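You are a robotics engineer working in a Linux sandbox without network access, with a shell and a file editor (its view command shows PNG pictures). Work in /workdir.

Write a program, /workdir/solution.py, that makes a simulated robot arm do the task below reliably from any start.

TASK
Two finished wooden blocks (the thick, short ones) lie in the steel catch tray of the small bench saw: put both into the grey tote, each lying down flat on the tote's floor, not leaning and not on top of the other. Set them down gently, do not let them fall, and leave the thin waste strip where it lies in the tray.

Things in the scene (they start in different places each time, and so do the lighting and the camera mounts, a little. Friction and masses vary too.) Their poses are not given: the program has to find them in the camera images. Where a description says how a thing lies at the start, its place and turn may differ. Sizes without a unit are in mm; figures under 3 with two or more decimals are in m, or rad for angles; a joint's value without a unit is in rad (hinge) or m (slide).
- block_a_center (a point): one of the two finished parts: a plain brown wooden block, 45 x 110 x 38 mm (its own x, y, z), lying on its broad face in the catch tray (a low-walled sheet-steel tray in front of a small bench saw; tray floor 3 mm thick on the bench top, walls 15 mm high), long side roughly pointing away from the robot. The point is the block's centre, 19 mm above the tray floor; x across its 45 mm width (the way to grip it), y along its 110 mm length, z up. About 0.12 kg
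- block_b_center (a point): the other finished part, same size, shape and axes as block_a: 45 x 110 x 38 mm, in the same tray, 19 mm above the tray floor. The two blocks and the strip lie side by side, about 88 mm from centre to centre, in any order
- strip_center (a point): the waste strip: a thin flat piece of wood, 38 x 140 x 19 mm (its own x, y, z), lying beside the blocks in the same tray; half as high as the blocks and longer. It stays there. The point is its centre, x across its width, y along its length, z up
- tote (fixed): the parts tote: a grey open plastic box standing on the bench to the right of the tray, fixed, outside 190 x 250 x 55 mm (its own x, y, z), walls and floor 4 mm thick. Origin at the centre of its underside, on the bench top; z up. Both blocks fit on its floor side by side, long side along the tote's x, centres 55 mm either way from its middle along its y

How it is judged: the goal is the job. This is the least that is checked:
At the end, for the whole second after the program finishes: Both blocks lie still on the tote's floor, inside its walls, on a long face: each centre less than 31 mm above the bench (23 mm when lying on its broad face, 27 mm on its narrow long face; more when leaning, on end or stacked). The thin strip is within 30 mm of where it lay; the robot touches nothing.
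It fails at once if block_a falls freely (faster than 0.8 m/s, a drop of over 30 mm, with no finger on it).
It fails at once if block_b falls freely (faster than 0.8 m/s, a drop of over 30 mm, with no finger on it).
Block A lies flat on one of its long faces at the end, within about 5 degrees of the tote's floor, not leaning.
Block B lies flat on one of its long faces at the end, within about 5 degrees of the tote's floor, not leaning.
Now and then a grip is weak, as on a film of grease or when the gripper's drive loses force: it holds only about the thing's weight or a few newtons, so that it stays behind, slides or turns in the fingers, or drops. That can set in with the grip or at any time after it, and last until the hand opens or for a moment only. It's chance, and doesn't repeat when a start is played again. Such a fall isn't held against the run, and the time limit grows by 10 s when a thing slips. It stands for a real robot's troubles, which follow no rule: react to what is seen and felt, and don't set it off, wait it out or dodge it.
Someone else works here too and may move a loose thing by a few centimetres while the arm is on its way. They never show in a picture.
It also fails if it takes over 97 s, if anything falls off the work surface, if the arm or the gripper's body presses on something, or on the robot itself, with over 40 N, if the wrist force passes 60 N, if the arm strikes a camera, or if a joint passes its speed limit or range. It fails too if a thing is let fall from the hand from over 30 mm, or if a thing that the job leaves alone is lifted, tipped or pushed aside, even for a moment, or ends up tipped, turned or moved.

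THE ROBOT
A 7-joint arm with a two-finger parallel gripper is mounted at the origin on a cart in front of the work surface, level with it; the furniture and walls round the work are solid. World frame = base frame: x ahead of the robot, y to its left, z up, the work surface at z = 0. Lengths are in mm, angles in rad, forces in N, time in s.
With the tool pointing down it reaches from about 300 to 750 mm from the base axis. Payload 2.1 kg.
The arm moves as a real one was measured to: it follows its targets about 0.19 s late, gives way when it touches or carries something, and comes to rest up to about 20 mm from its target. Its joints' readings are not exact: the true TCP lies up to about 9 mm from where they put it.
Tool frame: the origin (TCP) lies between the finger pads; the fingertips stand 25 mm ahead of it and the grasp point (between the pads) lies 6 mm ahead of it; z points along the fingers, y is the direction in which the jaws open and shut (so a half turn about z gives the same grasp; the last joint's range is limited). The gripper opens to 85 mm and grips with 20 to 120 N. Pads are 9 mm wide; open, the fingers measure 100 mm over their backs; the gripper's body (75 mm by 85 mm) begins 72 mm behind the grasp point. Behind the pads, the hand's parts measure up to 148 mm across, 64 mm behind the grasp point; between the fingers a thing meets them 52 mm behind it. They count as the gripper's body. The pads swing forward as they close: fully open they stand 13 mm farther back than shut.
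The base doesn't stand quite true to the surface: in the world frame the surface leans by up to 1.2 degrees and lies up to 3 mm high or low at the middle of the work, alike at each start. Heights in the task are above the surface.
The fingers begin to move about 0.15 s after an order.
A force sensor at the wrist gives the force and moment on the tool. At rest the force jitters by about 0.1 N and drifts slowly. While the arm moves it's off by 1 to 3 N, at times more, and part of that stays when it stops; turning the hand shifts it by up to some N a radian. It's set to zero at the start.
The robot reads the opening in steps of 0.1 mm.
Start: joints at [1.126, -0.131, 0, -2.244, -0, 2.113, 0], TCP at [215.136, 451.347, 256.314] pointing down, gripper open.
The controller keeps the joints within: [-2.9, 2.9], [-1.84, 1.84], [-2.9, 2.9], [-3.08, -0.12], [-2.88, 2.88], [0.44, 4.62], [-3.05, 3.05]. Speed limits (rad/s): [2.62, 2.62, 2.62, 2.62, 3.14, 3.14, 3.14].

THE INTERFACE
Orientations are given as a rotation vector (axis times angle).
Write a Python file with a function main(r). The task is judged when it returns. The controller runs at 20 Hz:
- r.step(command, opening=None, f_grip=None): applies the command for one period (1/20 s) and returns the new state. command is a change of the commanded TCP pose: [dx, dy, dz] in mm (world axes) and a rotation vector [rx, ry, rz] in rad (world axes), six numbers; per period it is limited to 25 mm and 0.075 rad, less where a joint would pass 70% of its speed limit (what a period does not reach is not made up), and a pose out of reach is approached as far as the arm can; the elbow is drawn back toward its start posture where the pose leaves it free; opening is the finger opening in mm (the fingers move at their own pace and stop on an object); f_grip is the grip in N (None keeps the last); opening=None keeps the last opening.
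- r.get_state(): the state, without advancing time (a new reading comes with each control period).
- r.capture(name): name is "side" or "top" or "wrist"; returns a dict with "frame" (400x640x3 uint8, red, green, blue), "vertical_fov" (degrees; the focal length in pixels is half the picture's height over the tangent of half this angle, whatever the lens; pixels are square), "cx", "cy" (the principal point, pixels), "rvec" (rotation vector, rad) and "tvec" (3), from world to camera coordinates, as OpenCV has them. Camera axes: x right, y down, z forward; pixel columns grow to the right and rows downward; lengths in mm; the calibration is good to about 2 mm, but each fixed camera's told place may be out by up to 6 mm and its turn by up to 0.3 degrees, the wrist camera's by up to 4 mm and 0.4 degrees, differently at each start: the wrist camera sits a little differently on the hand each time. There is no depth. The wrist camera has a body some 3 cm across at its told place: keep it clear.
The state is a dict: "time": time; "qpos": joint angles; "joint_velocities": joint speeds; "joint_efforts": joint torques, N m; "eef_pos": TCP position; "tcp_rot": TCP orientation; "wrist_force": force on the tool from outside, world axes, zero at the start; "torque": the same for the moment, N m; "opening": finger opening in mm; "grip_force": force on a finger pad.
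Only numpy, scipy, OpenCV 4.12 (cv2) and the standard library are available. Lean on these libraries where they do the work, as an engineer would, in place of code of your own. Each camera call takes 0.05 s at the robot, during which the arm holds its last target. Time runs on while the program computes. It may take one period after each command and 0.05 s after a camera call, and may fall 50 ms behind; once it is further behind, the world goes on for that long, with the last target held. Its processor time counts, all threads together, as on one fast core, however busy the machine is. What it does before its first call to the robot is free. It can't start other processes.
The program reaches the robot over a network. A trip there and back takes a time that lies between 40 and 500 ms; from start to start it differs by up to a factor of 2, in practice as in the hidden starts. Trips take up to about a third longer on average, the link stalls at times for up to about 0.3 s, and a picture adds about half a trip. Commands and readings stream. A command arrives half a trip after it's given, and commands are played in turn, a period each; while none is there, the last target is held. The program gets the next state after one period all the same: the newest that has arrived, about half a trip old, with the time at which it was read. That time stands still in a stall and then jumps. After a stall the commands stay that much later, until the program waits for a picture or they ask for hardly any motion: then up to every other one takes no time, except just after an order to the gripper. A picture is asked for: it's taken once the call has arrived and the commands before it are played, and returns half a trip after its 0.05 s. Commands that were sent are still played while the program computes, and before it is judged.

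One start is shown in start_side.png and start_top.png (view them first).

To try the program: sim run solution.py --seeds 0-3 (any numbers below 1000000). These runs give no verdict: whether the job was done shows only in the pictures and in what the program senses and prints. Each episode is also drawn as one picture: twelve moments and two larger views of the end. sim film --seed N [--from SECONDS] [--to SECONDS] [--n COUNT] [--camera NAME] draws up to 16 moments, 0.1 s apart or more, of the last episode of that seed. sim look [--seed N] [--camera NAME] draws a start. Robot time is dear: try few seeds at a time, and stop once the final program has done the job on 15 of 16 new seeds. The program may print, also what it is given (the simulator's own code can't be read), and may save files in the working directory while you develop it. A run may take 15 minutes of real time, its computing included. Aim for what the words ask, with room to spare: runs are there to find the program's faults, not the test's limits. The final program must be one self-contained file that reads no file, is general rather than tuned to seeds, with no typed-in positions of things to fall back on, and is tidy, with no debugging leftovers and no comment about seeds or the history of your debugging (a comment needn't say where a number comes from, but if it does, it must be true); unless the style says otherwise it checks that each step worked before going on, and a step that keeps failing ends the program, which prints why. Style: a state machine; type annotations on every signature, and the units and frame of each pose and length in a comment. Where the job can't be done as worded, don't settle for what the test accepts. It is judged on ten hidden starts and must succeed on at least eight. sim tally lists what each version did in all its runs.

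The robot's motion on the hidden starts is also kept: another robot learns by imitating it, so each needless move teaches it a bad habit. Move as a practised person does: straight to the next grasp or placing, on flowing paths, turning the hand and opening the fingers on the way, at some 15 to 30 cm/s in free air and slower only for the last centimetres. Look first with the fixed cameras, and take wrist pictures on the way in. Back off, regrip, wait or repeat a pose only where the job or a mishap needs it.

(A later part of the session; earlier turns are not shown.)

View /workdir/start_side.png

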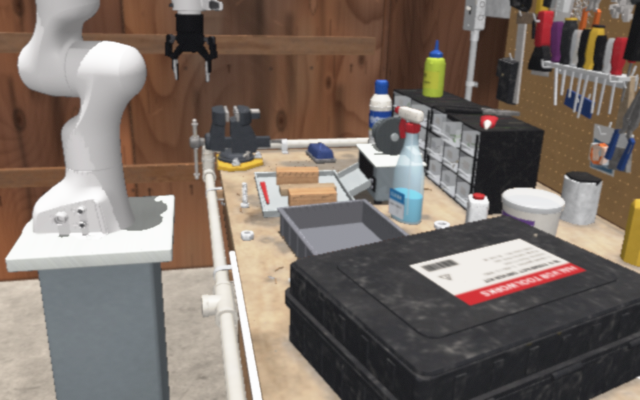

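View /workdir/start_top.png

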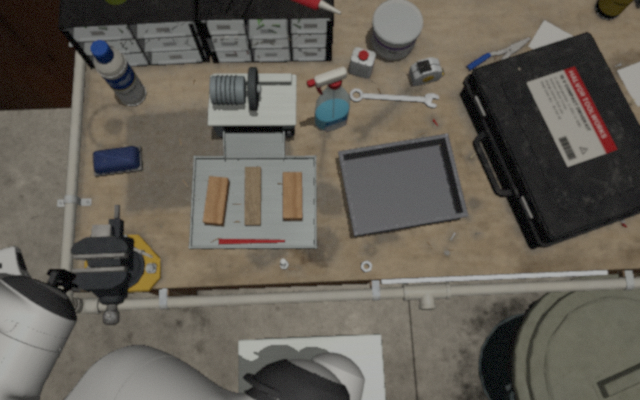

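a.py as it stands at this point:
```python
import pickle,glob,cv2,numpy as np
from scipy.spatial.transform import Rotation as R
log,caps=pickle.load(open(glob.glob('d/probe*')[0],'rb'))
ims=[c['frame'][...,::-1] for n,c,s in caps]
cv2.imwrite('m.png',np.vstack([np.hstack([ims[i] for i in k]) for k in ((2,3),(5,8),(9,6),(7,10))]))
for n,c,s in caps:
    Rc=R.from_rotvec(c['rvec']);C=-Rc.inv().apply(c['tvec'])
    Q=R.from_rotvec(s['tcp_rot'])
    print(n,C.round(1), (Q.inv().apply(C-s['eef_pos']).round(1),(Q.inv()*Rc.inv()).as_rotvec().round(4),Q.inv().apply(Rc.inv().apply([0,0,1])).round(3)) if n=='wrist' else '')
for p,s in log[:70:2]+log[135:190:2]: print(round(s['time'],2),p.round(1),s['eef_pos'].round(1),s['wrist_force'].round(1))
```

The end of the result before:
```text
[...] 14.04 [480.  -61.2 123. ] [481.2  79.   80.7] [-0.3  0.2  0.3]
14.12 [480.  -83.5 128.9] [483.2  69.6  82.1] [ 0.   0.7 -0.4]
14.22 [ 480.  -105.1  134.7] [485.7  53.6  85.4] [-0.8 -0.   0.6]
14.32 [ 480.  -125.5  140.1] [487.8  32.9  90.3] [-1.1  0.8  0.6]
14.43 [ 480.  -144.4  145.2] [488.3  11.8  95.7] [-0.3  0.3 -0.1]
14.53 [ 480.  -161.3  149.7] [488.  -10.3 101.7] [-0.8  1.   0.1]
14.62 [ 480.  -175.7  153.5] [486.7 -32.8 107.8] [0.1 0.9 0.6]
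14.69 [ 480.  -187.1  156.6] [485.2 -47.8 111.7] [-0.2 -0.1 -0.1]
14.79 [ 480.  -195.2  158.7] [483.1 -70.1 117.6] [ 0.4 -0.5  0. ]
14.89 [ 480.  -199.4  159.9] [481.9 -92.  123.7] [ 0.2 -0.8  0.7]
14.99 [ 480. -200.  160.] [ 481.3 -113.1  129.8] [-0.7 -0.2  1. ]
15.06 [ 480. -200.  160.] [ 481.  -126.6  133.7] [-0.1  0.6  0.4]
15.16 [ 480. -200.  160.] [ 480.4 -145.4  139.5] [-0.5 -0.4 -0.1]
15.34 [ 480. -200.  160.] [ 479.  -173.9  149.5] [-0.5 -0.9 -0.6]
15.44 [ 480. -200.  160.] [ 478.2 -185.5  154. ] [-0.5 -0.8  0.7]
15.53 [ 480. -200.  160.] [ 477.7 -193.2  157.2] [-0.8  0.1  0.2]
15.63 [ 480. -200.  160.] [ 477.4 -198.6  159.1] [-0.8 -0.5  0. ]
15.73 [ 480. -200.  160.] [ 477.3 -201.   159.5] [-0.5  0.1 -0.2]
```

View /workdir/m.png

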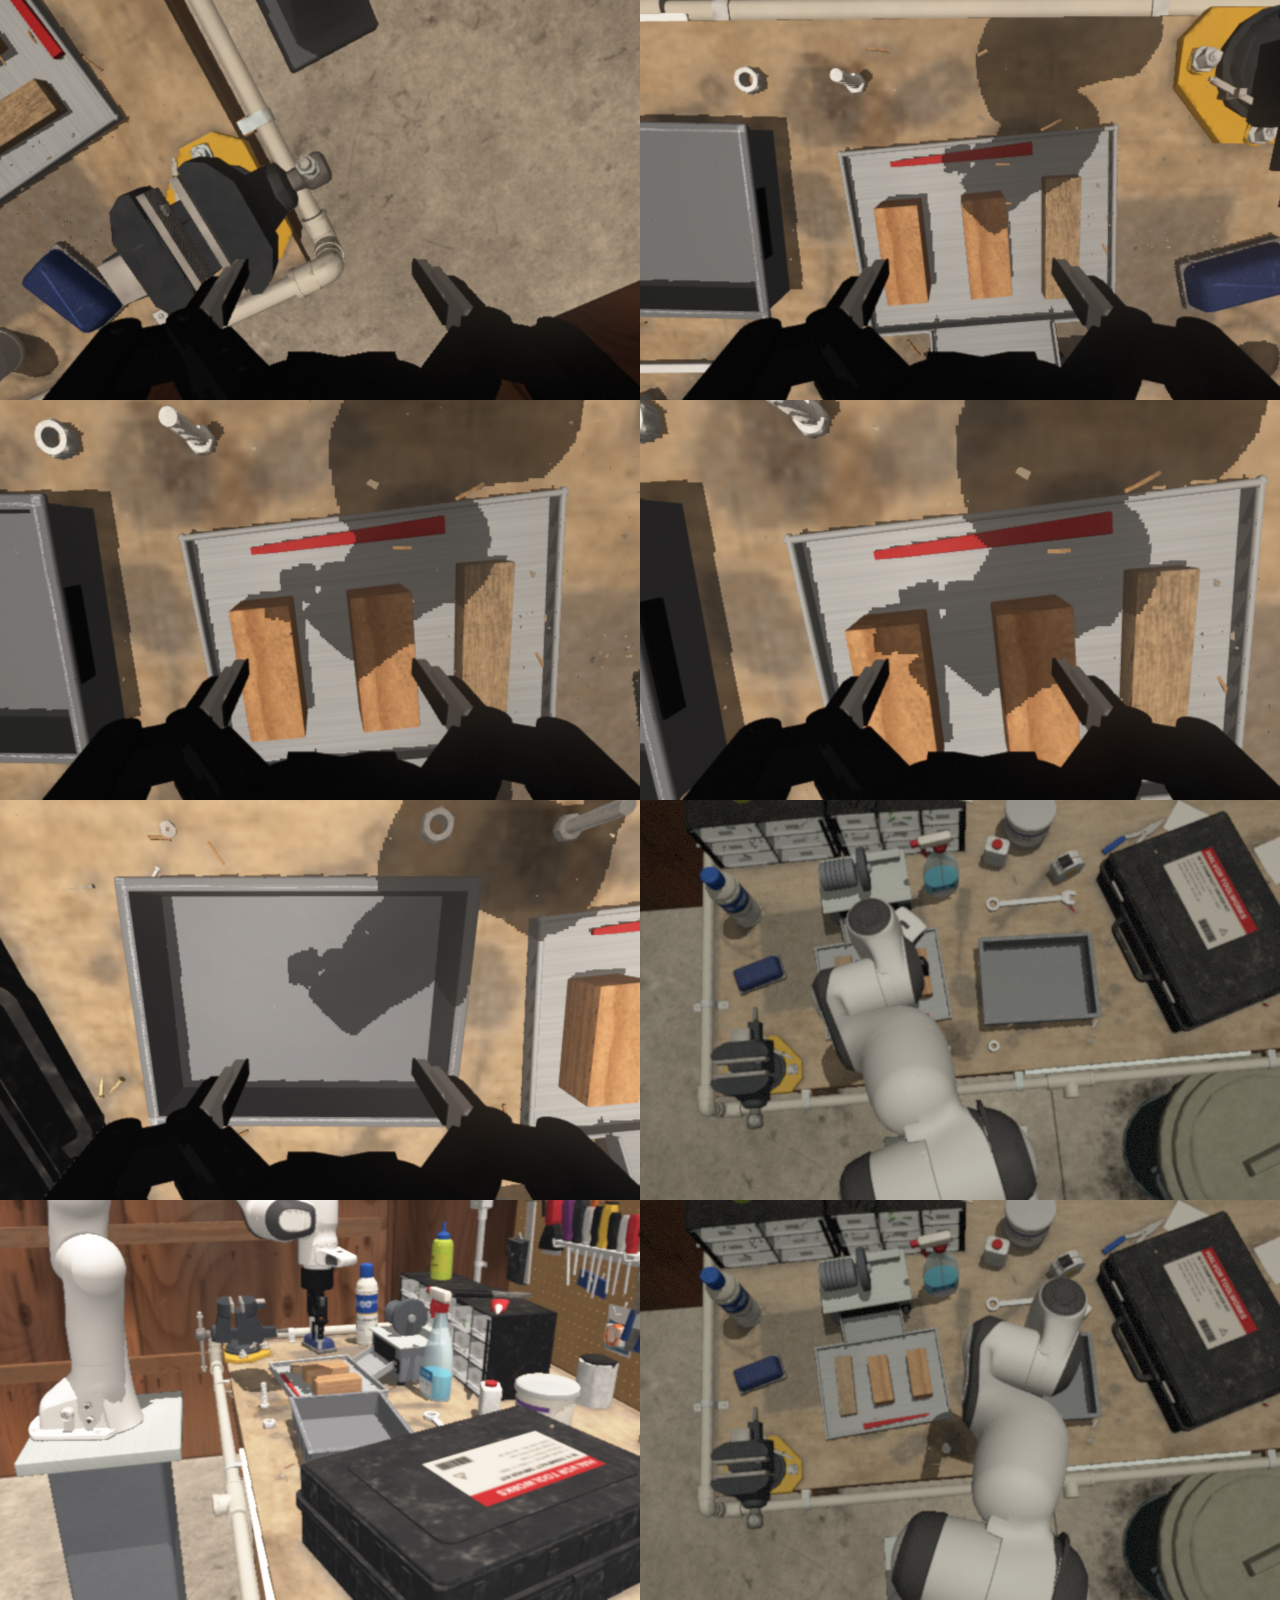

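```bash
cd /workdir; cat > probe2.py <<'E'
import numpy as np, pickle, time
from scipy.spatial.transform import Rotation as R
def main(r):
    log=[];caps=[]
    def cap(n):
        c=r.capture(n); caps.append((n,c,r.get_state()))
    s=r.get_state()
    cap('top')
    p=np.array(s['eef_pos'],float); Q=R.from_rotvec(s['tcp_rot'])
    def go(g,G,T,w=0):
        nonlocal p,Q
        n=int(T*20);p0=p.copy();rv=(G*Q.inv()).as_rotvec();u0=0
        for i in range(1,n+w+1):
            t=min(1,i/n);u=t*t*(3-2*t)
            d=(np.array(g)-p0)*(u-u0);p=p+d
            s=r.step(list(d)+list(rv*(u-u0)));u0=u
            log.append((p.copy(),s))
        Q=G
    G=R.from_rotvec([np.pi,0,0])
    go([490,100,130],G,2.0);cap('wrist');cap('wrist')
    go([480,-200,130],G,1.5);cap('wrist')
    print([round(c[2]['time'],2) for c in caps])
    pickle.dump((log,caps),open('d/p2_%.2f.pkl'%(caps[0][1]['tvec'][0]),'wb'))
E
sim run probe2.py --seeds 10-17 | grep -v peaks; cat > a.py <<'E'
import pickle,glob,cv2,numpy as np
D=[pickle.load(open(f,'rb'))[1] for f in sorted(glob.glob('d/p2*'))]
rows=[np.hstack([d[i][1]['frame'][...,::-1] for i in (0,1,3)]) for d in D]
cv2.imwrite('m.png',np.vstack(rows[:4]));cv2.imwrite('m2.png',np.vstack(rows[4:]))
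E
python3 a.py
```

View /workdir/m.png

View /workdir/m2.png

```text
seed 10: ran (7.07 s)
  printed:
    [0.33, 2.92, 3.42, 5.54]
seed 11: ran (6.99 s, 0.11 s of it while the program computed)
  printed:
    [0.47, 2.9, 3.37, 5.55]
seed 12: ran (7.07 s)
  printed:
    [0.35, 3.0, 3.52, 5.62]
seed 13: ran (7.03 s)
  printed:
    [0.41, 2.99, 3.51, 5.59]
seed 14: ran (6.98 s)
  printed:
    [0.35, 2.93, 3.43, 5.53]
seed 15: ran (7.47 s)
  printed:
    [0.47, 3.11, 3.83, 5.93]
seed 16: ran (7.23 s)
  printed:
    [0.35, 3.04, 3.54, 5.76]
seed 17: ran (6.82 s)
  printed:
    [0.29, 2.83, 3.33, 5.39]
seed 10 drawn, picture: /workdir/pics/film_9_10.png
seed 11 drawn, picture: /workdir/pics/film_9_11.png
seed 12 drawn, picture: /workdir/pics/film_9_12.png
seed 13 drawn, picture: /workdir/pics/film_9_13.png
seed 14 drawn, picture: /workdir/pics/film_9_14.png
seed 15 drawn, picture: /workdir/pics/film_9_15.png
seed 16 drawn, picture: /workdir/pics/film_9_16.png
seed 17 drawn, picture: /workdir/pics/film_9_17.png
8 run
```

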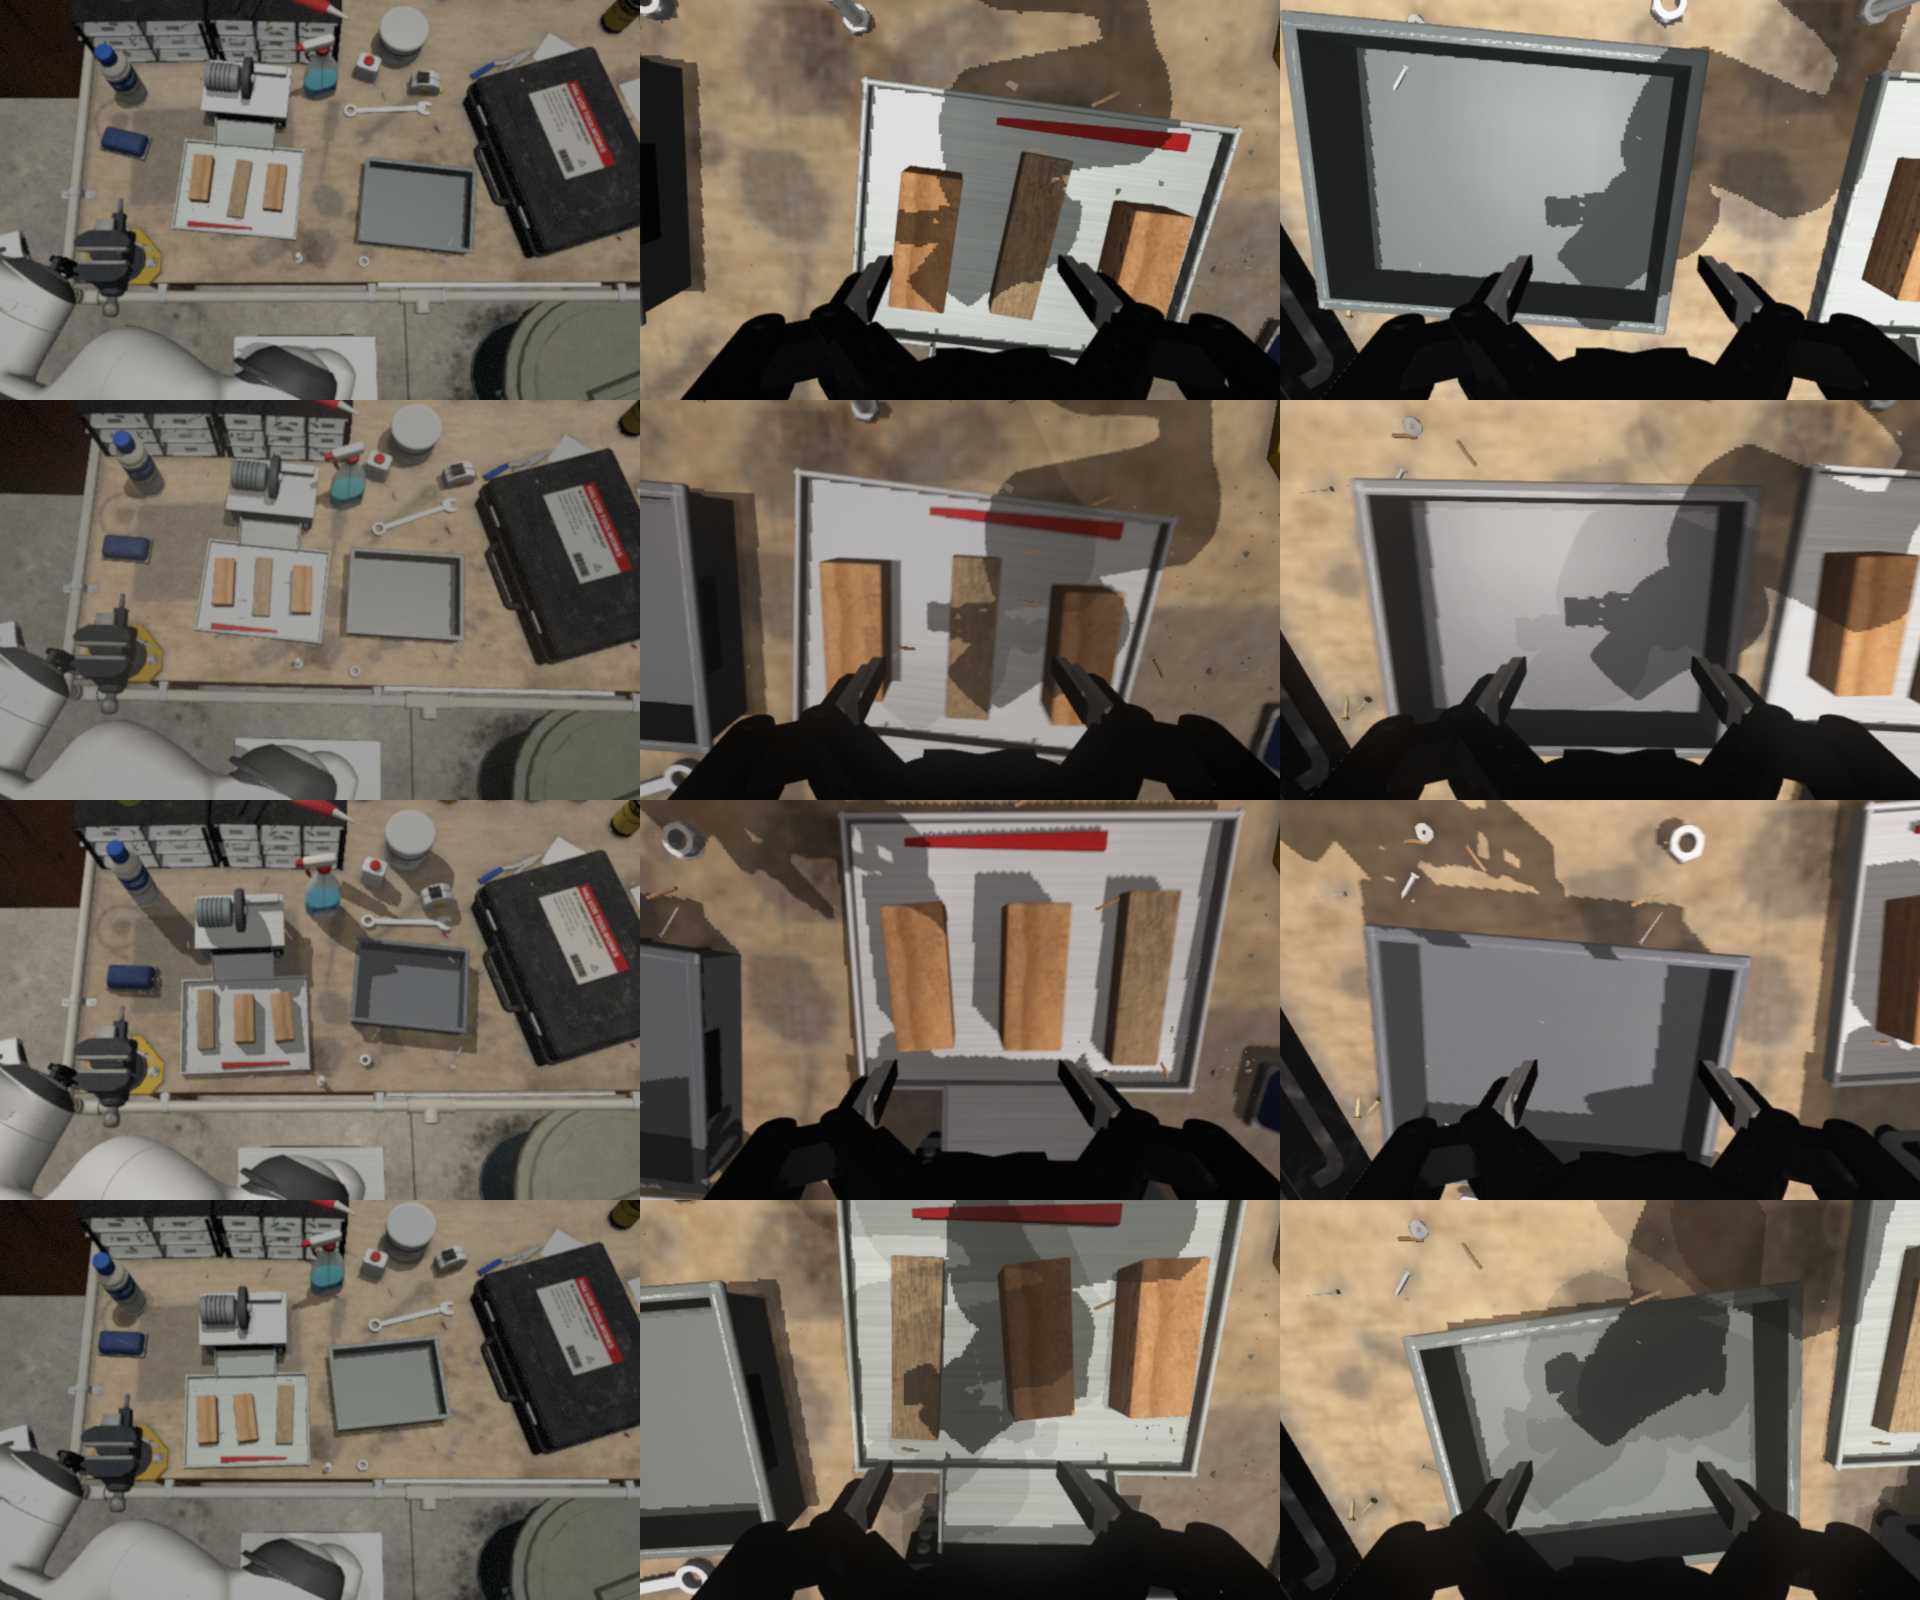

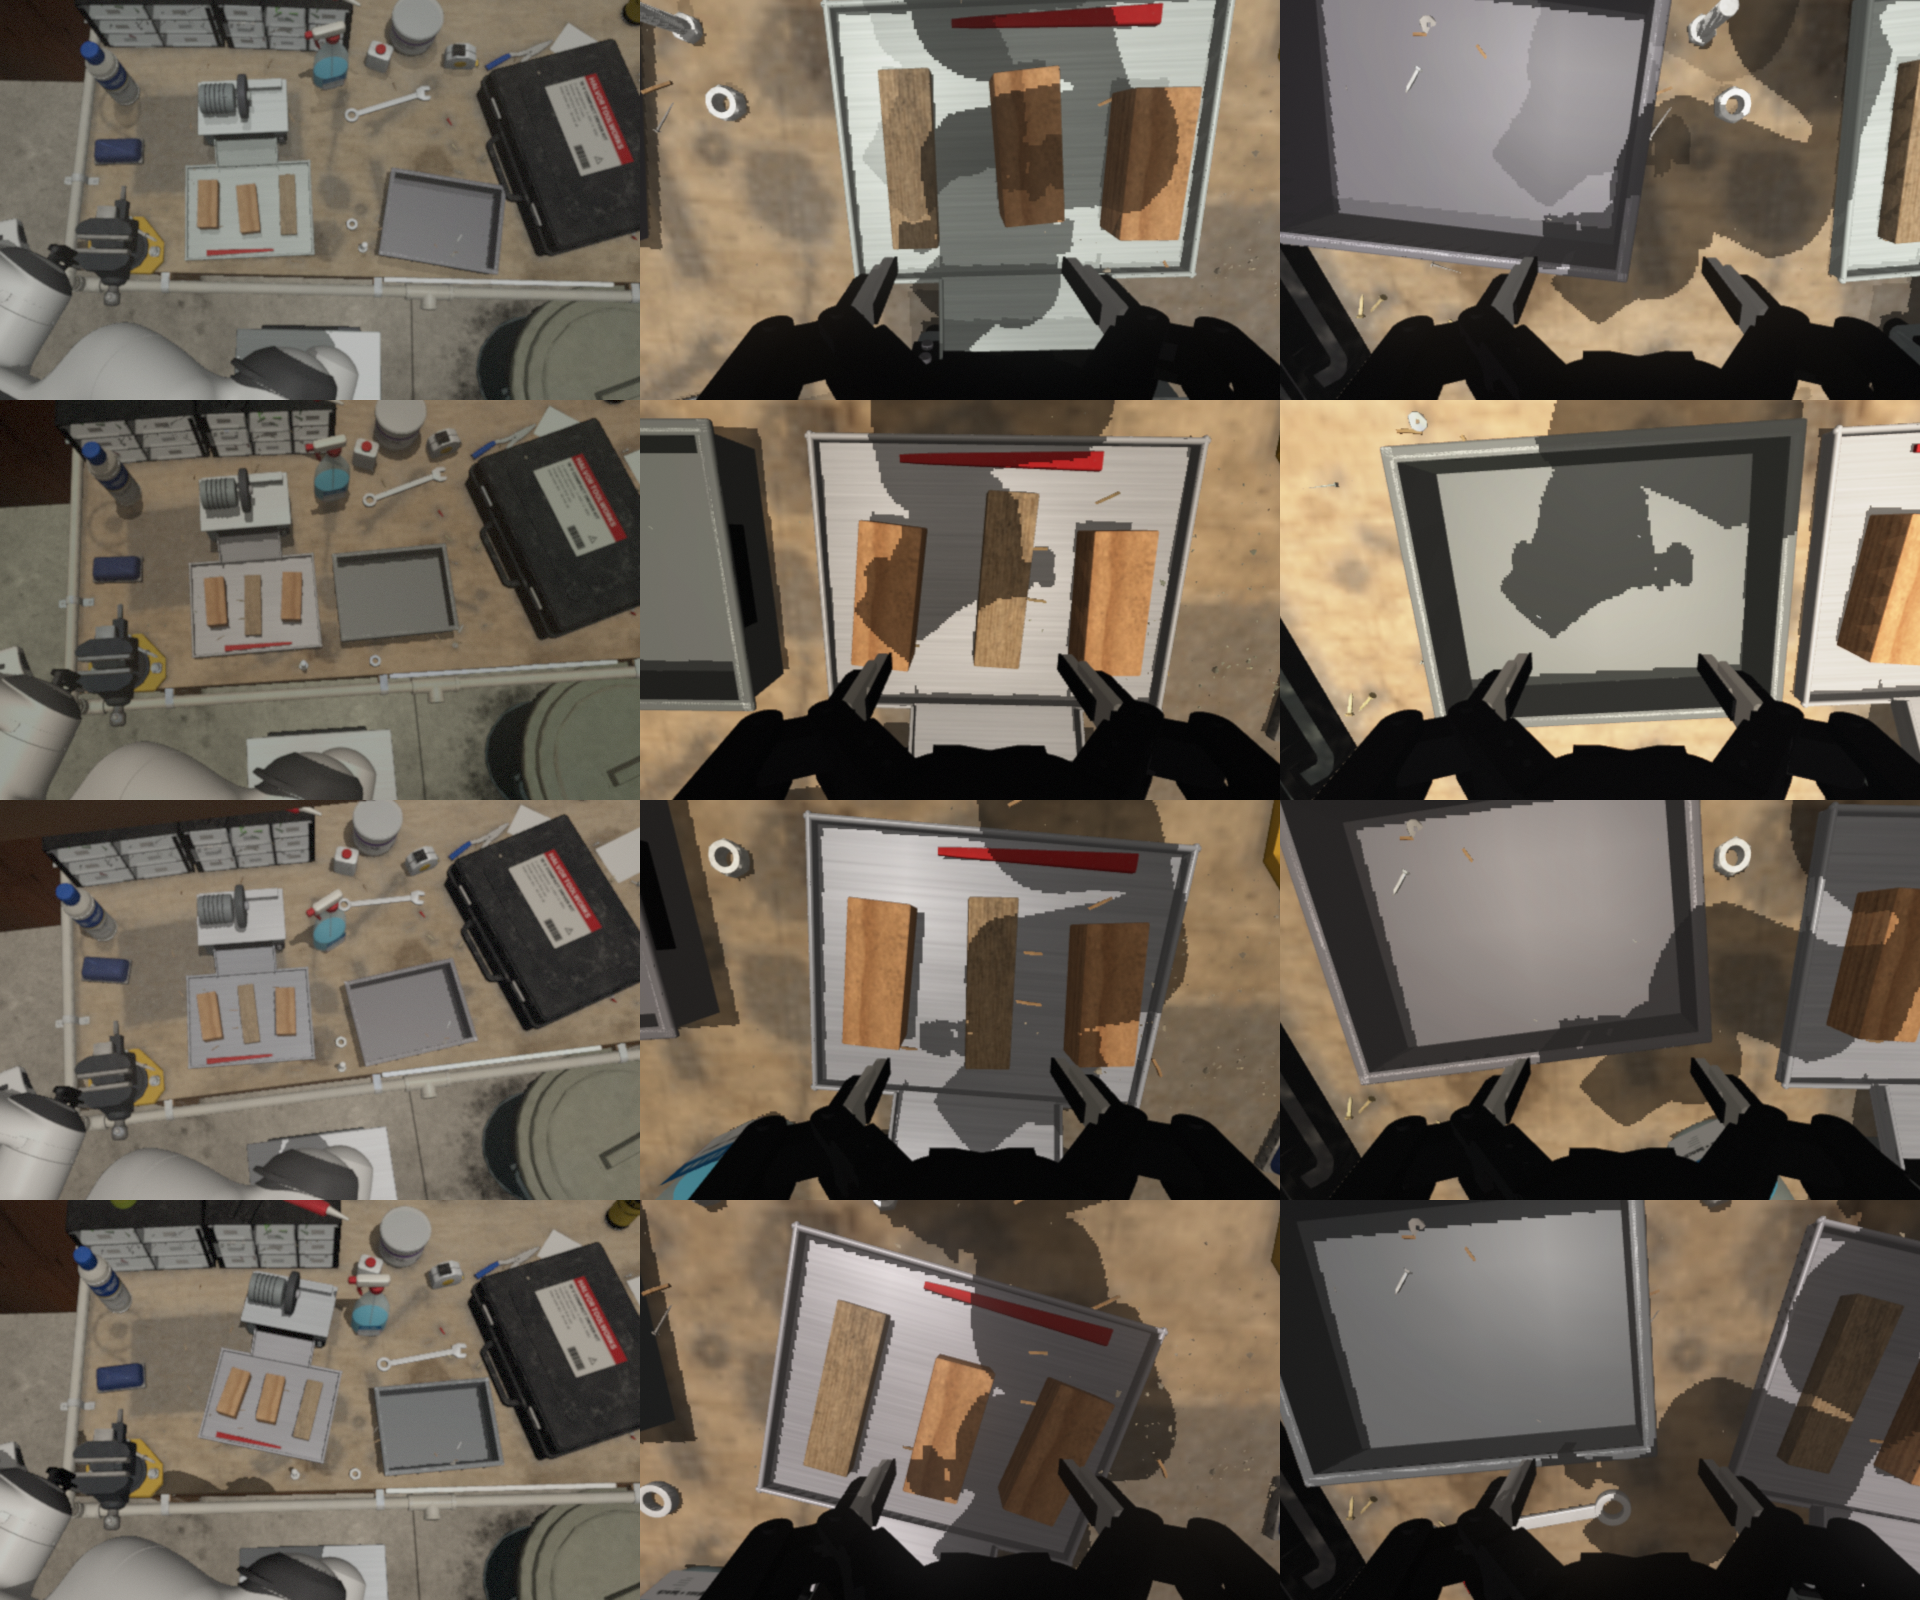

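```bash
cd /workdir; cat > a.py <<'E'
import pickle,glob,cv2,numpy as np
D=[pickle.load(open(f,'rb'))[1] for f in sorted(glob.glob('d/p2*'))]
def f(im):
    x=np.log(cv2.GaussianBlur(im.astype(np.float32),(0,0),0.8)+4)
    a=x[...,0]-x[...,2];b=x[...,0]-x[...,1]
    return [cv2.applyColorMap(np.clip(v*255,0,255).astype(np.uint8),cv2.COLORMAP_TURBO) for v in((a+.2)/1.4,(b+.1)/.8)]
rows=[np.hstack([x[60:320,120:540] for x in f(d[0][1]['frame'])]+[cv2.resize(x,(416,260)) for x in f(d[1][1]['frame'])]) for d in D]
cv2.imwrite('m.png',np.vstack(rows))
E
python3 a.py
```

View /workdir/m.png

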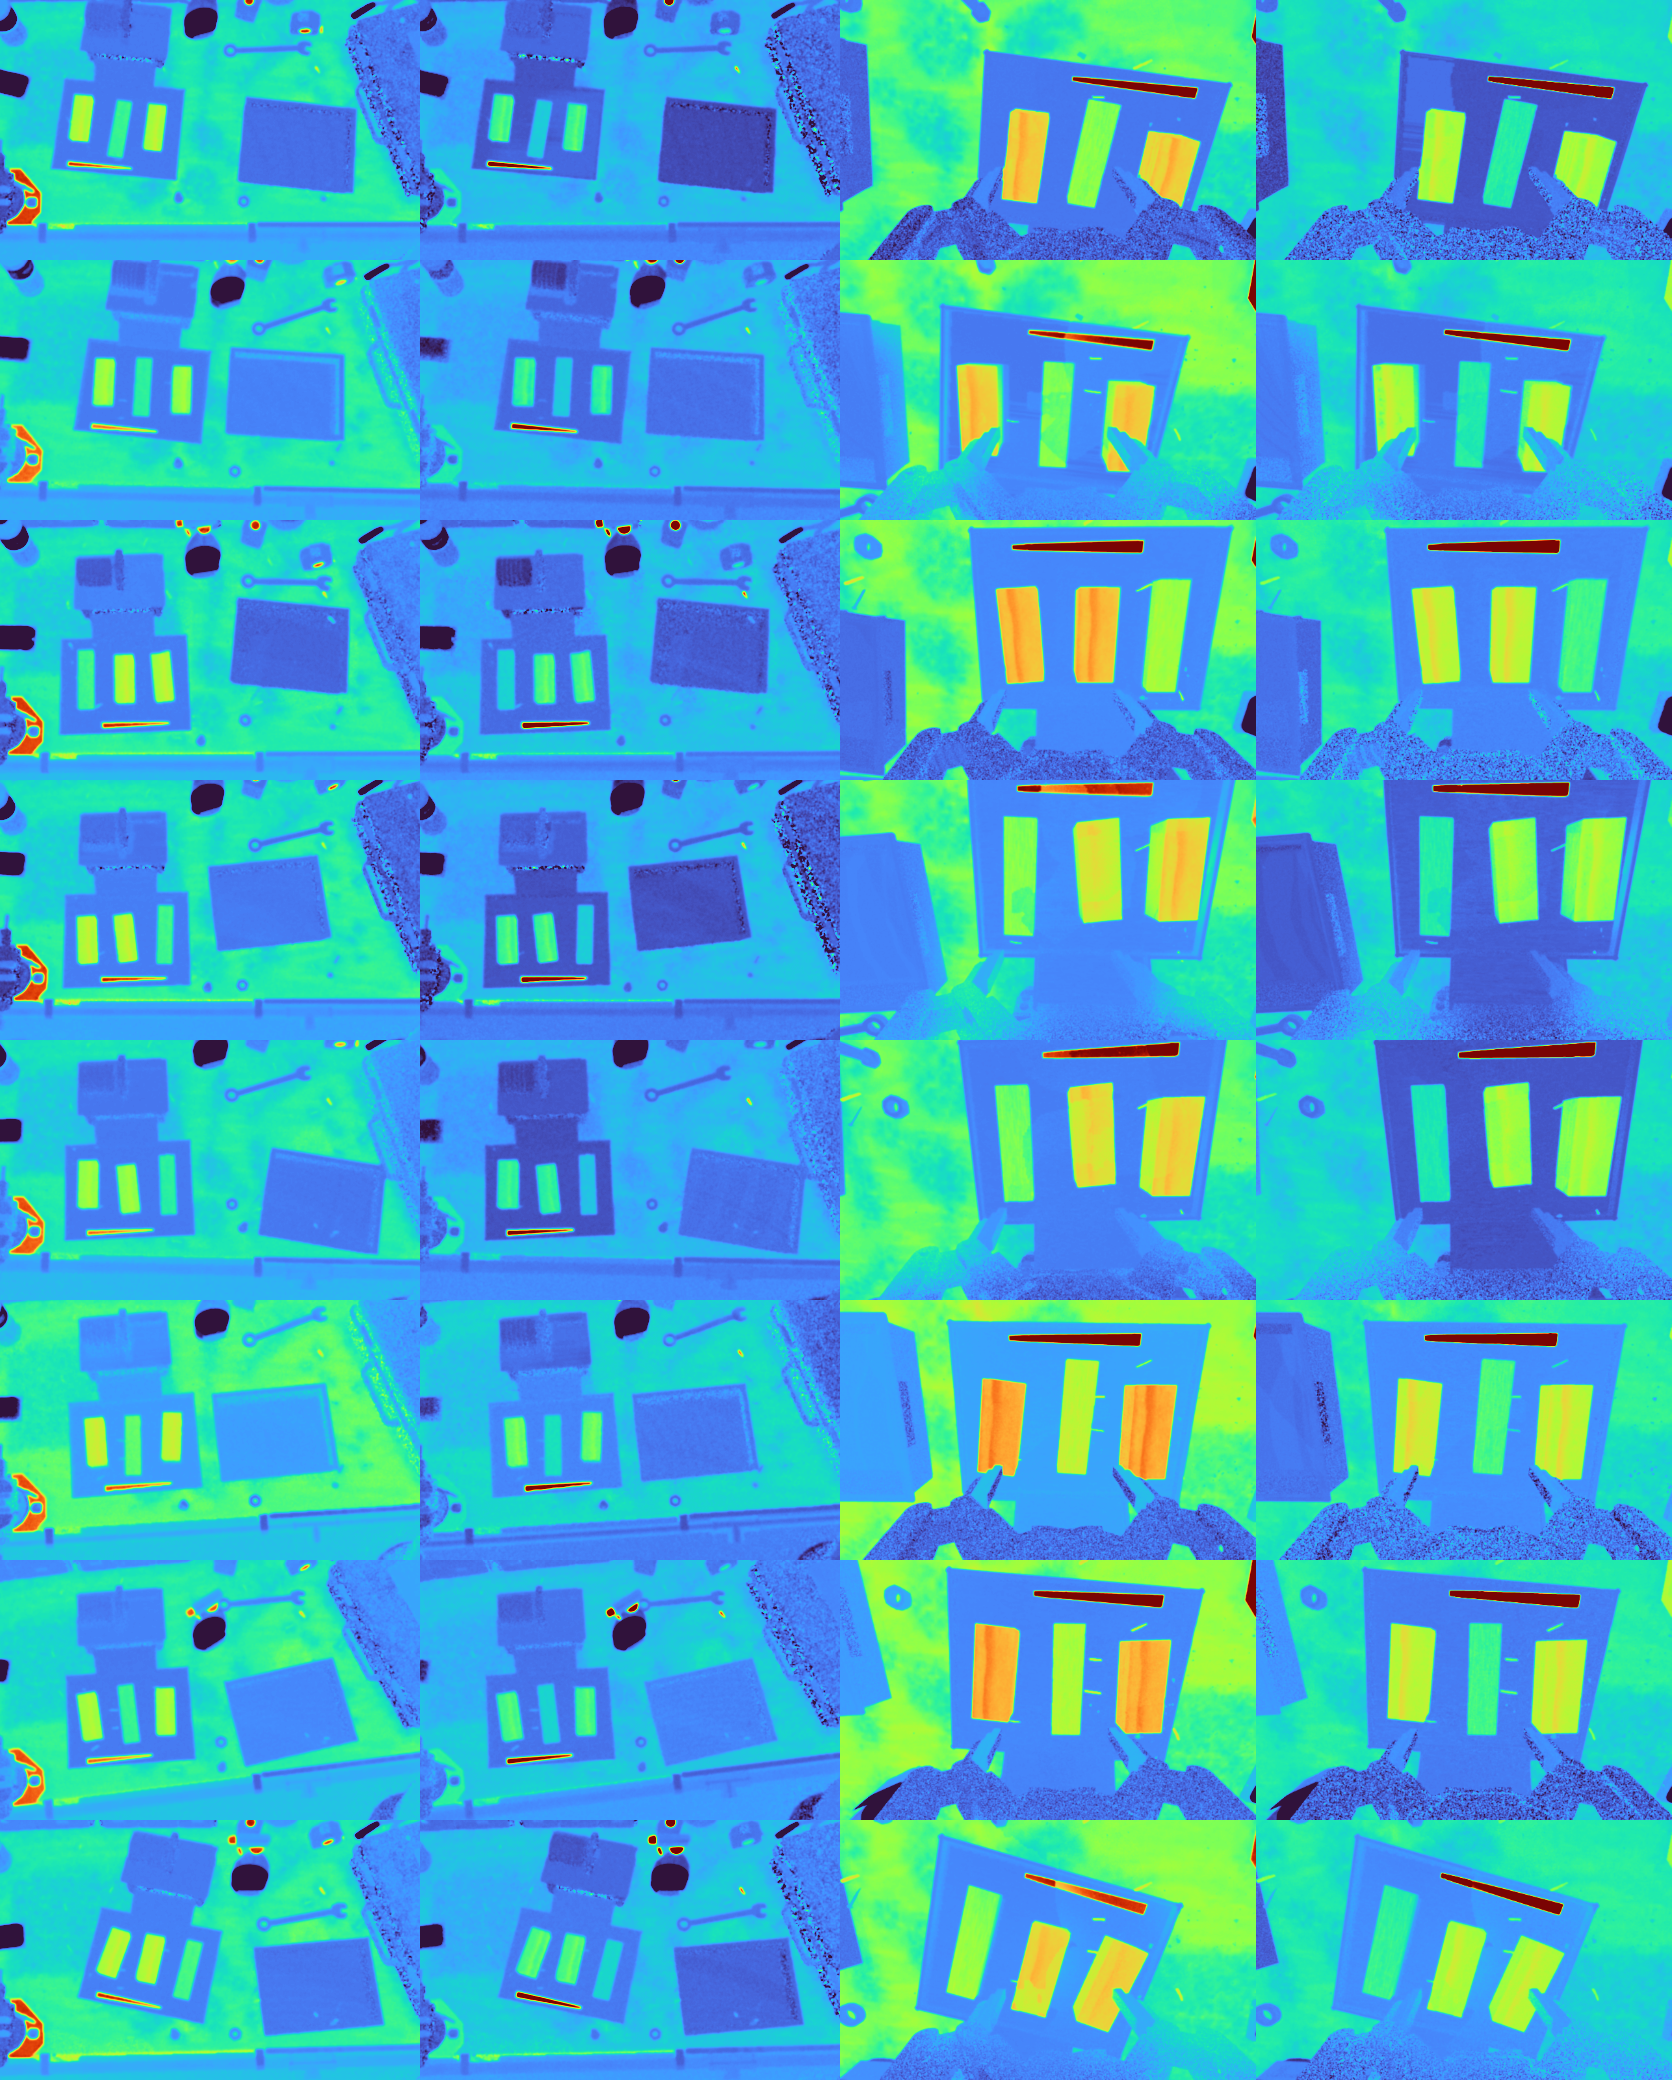

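```bash
cd /workdir; cat > per.py <<'E'
"""Move the two finished blocks from the saw's catch tray into the tote.

Lengths are in mm, angles in rad, forces in N and times in s. Poses are in the
world (robot base) frame unless a comment names another frame.
"""
from __future__ import annotations

import itertools
from dataclasses import dataclass, replace
from enum import Enum, auto
from typing import Any, Callable, Sequence

import cv2
import numpy as np
from scipy.optimize import least_squares, linear_sum_assignment
from scipy.spatial.transform import Rotation

cv2.setNumThreads(1)
Array = np.ndarray

# Sizes along each thing's own x, y, z (mm).
BLOCK = np.array([45.0, 110.0, 38.0])
STRIP = np.array([38.0, 140.0, 19.0])
TOTE = np.array([190.0, 250.0, 55.0])
TOTE_WALL = 4.0   # mm, walls and floor
TRAY_FLOOR = 3.0  # mm above the bench

UP = np.array([0.0, 0.0, 1.0])
CORNERS = np.array(list(itertools.product((-0.5, 0.5), repeat=3)))  # of a unit cube

# Plan view in which things are searched for: the arm's reach ahead of its base.
PLAN_ORIGIN = np.array([250.0, -560.0])  # mm, world x and y of the first cell
PLAN_CELLS = (130, 280)                  # along world x and y
PLAN_STEP = 4.0                          # mm per cell


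# ------------------------------------------------------------------ geometry

def about_z(angle: float) -> Rotation:
    """Rotation by angle (rad) about the vertical."""
    return Rotation.from_rotvec(angle * UP)


def wrap_half_turn(angle: float) -> float:
    """The angle (rad) brought within a quarter turn of zero by half turns."""
    return (angle + np.pi / 2) % np.pi - np.pi / 2


@dataclass(frozen=True)
class Box:
    """A cuboid in the world frame."""
    centre: Array        # mm
    rot: Rotation        # own frame to world
    size: Array          # mm, along its own axes
    match: float = 0.0   # share of its visible outline confirmed by a picture

    def corners(self) -> Array:
        """The eight corners (mm, world)."""
        return self.centre + self.rot.apply(CORNERS * self.size)

    def local(self, points: Array) -> Array:
        """World points (mm) in the box's own frame."""
        return self.rot.apply(points - self.centre, inverse=True)

    def gap(self, points: Array) -> float:
        """Least distance (mm) from world points to the box; negative inside it."""
        over = np.abs(self.local(points)) - self.size / 2
        return float(np.min(np.linalg.norm(np.maximum(over, 0), axis=-1) + np.minimum(over.max(-1), 0)))

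    @property
    def heading(self) -> float:
        """Direction (rad from world x, within a quarter turn) of the long side."""
        axis = self.rot.as_matrix()[:, 1]
        return wrap_half_turn(np.arctan2(axis[1], axis[0]))

    @property
    def tilt(self) -> float:
        """Angle (rad) by which it is off lying on one of its long faces."""
        rise = np.abs(self.rot.as_matrix()[2])
        return float(np.arccos(min(1.0, max(rise[0], rise[2]))))


# ---------------------------------------------------------------- perception

class Picture:
    """A calibrated image, reduced to a colour measure that shadows hardly change."""

    def __init__(self, shot: dict[str, Any]) -> None:
        frame = cv2.GaussianBlur(shot["frame"].astype(np.float32), (0, 0), 0.8)
        self.focal = frame.shape[0] / 2 / np.tan(np.radians(shot["vertical_fov"]) / 2)  # px
        self.principal = np.array([shot["cx"], shot["cy"]])                             # px
        self.rot = Rotation.from_rotvec(shot["rvec"]).as_matrix()                       # world to camera
        self.shift = np.asarray(shot["tvec"], float)                                    # mm, camera frame
        black = float(np.percentile(frame[::4, ::4], 1))
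        log = np.log(np.maximum(frame - 0.7 * black, 0) + 3)
        red_green, red_blue = log[..., 0] - log[..., 1], log[..., 0] - log[..., 2]
        self.dark = frame[..., 0] < black + 14
        lit = frame[::4, ::4, 0] > black + 40
        sample, warmth = red_green[::4, ::4][lit], red_blue[::4, ::4][lit]
        grey_warmth = np.percentile(warmth, 8)
        grey = np.median(sample[warmth < grey_warmth + 0.12])
        bench = np.median(sample[(warmth > grey_warmth + 0.3) & (warmth < grey_warmth + 0.65)])
        self.lv=(black,grey,bench,grey_warmth)
        # 0 on grey things, 1 on the bench and the strip, about 2 on the blocks.
        self.tone = ((red_green - grey) / (bench - grey)).astype(np.float32)
        self.tone[self.dark] = 0

    def project(self, points: Array) -> Array:
        """Pixels of world points (mm)."""
        cam = points @ self.rot.T + self.shift
        return cam[..., :2] / np.maximum(cam[..., 2:], 1.0) * self.focal + self.principal
E
cat > a.py <<'E'
import pickle,glob,cv2,numpy as np
from per import *
D=[pickle.load(open(f,'rb'))[1] for f in sorted(glob.glob('d/p2*'))]
rows=[]
for d in D:
    P=[Picture(d[i][1]) for i in (0,1,3)]
    print([np.round(p.lv,2) for p in P])
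    rows.append(np.hstack([cv2.resize(cv2.applyColorMap(np.clip((p.tone+.5)*255/3.5,0,255).astype(np.uint8),cv2.COLORMAP_TURBO)*~p.dark[...,None],None,fx=.7,fy=.7) for p in P]))
cv2.imwrite('m.png',np.vstack(rows))
for f in sorted(glob.glob('d/p2*')):
    log,c=pickle.load(open(f,'rb'))
    print([ (x[2]['eef_pos']-[490,100,130]).round(1) for x in c[1:3]],(c[3][2]['eef_pos']-[480,-200,130]).round(1))
E
python3 a.py
```

View /workdir/m.png

```text
[array([1.058e+01, 0.000e+00, 1.200e-01, 1.000e-02]), array([ 2.6 , -0.02,  0.16,  0.  ]), array([ 5.  , -0.04,  0.14, -0.04])]
[array([1.694e+01, 1.000e-02, 1.200e-01, 1.000e-02]), array([4.88, 0.02, 0.18, 0.02]), array([6.5 , 0.02, 0.16, 0.02])]
[array([1.638e+01, 1.000e-02, 1.300e-01, 2.000e-02]), array([ 3.52,  0.03,  0.19, -0.  ]), array([ 6.64,  0.01,  0.18, -0.02])]
[array([ 9.9 , -0.  ,  0.11,  0.  ]), array([ 7.69, -0.01,  0.17,  0.03]), array([ 8.19, -0.01,  0.16,  0.02])]
[array([2.275e+01, 0.000e+00, 1.200e-01, 1.000e-02]), array([ 6.47, -0.02,  0.15,  0.02]), array([8.46, 0.03, 0.15, 0.  ])]
[array([16.89,  0.03,  0.16,  0.09]), array([3.89, 0.05, 0.2 , 0.1 ]), array([7.87, 0.02, 0.16, 0.08])]
[array([20.95,  0.03,  0.14,  0.04]), array([4.51, 0.02, 0.19, 0.03]), array([5.43, 0.06, 0.18, 0.04])]
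[array([1.705e+01, 2.000e-02, 1.300e-01, 1.000e-02]), array([6.38, 0.05, 0.19, 0.05]), array([6.02, 0.02, 0.19, 0.01])]
[array([-6.2, -5.4, -0.7]), array([-5.5, -5. , -0.5])] [-6.4 -2.4  0.1]
[array([-7.1, -5.1, -0.3]), array([-5.5, -5. , -0.5])] [-6.5 -2.5  0.1]
[array([-8.3, -3.7,  0.6]), array([-5.5, -5. , -0.5])] [-6.6 -1.8  0.4]
[array([-6.9, -5.2, -0.3]), array([-5.5, -5. , -0.5])] [-6.3 -2.4  0. ]
[array([-6.9, -5.2, -0.3]), array([-5.5, -5. , -0.6])] [-5.9 -1.6 -0.2]
[array([-6.9, -5.2, -0.4]), array([-5.5, -5. , -0.6])] [-6.6 -1.5  0.6]
[array([-7.1, -5.1, -0.3]), array([-5.5, -5. , -0.6])] [-5.2  6.5  0.1]
[array([-7.1, -5.1, -0.2]), array([-5.5, -5. , -0.6])] [-6.3 -2.3 -0. ]
```

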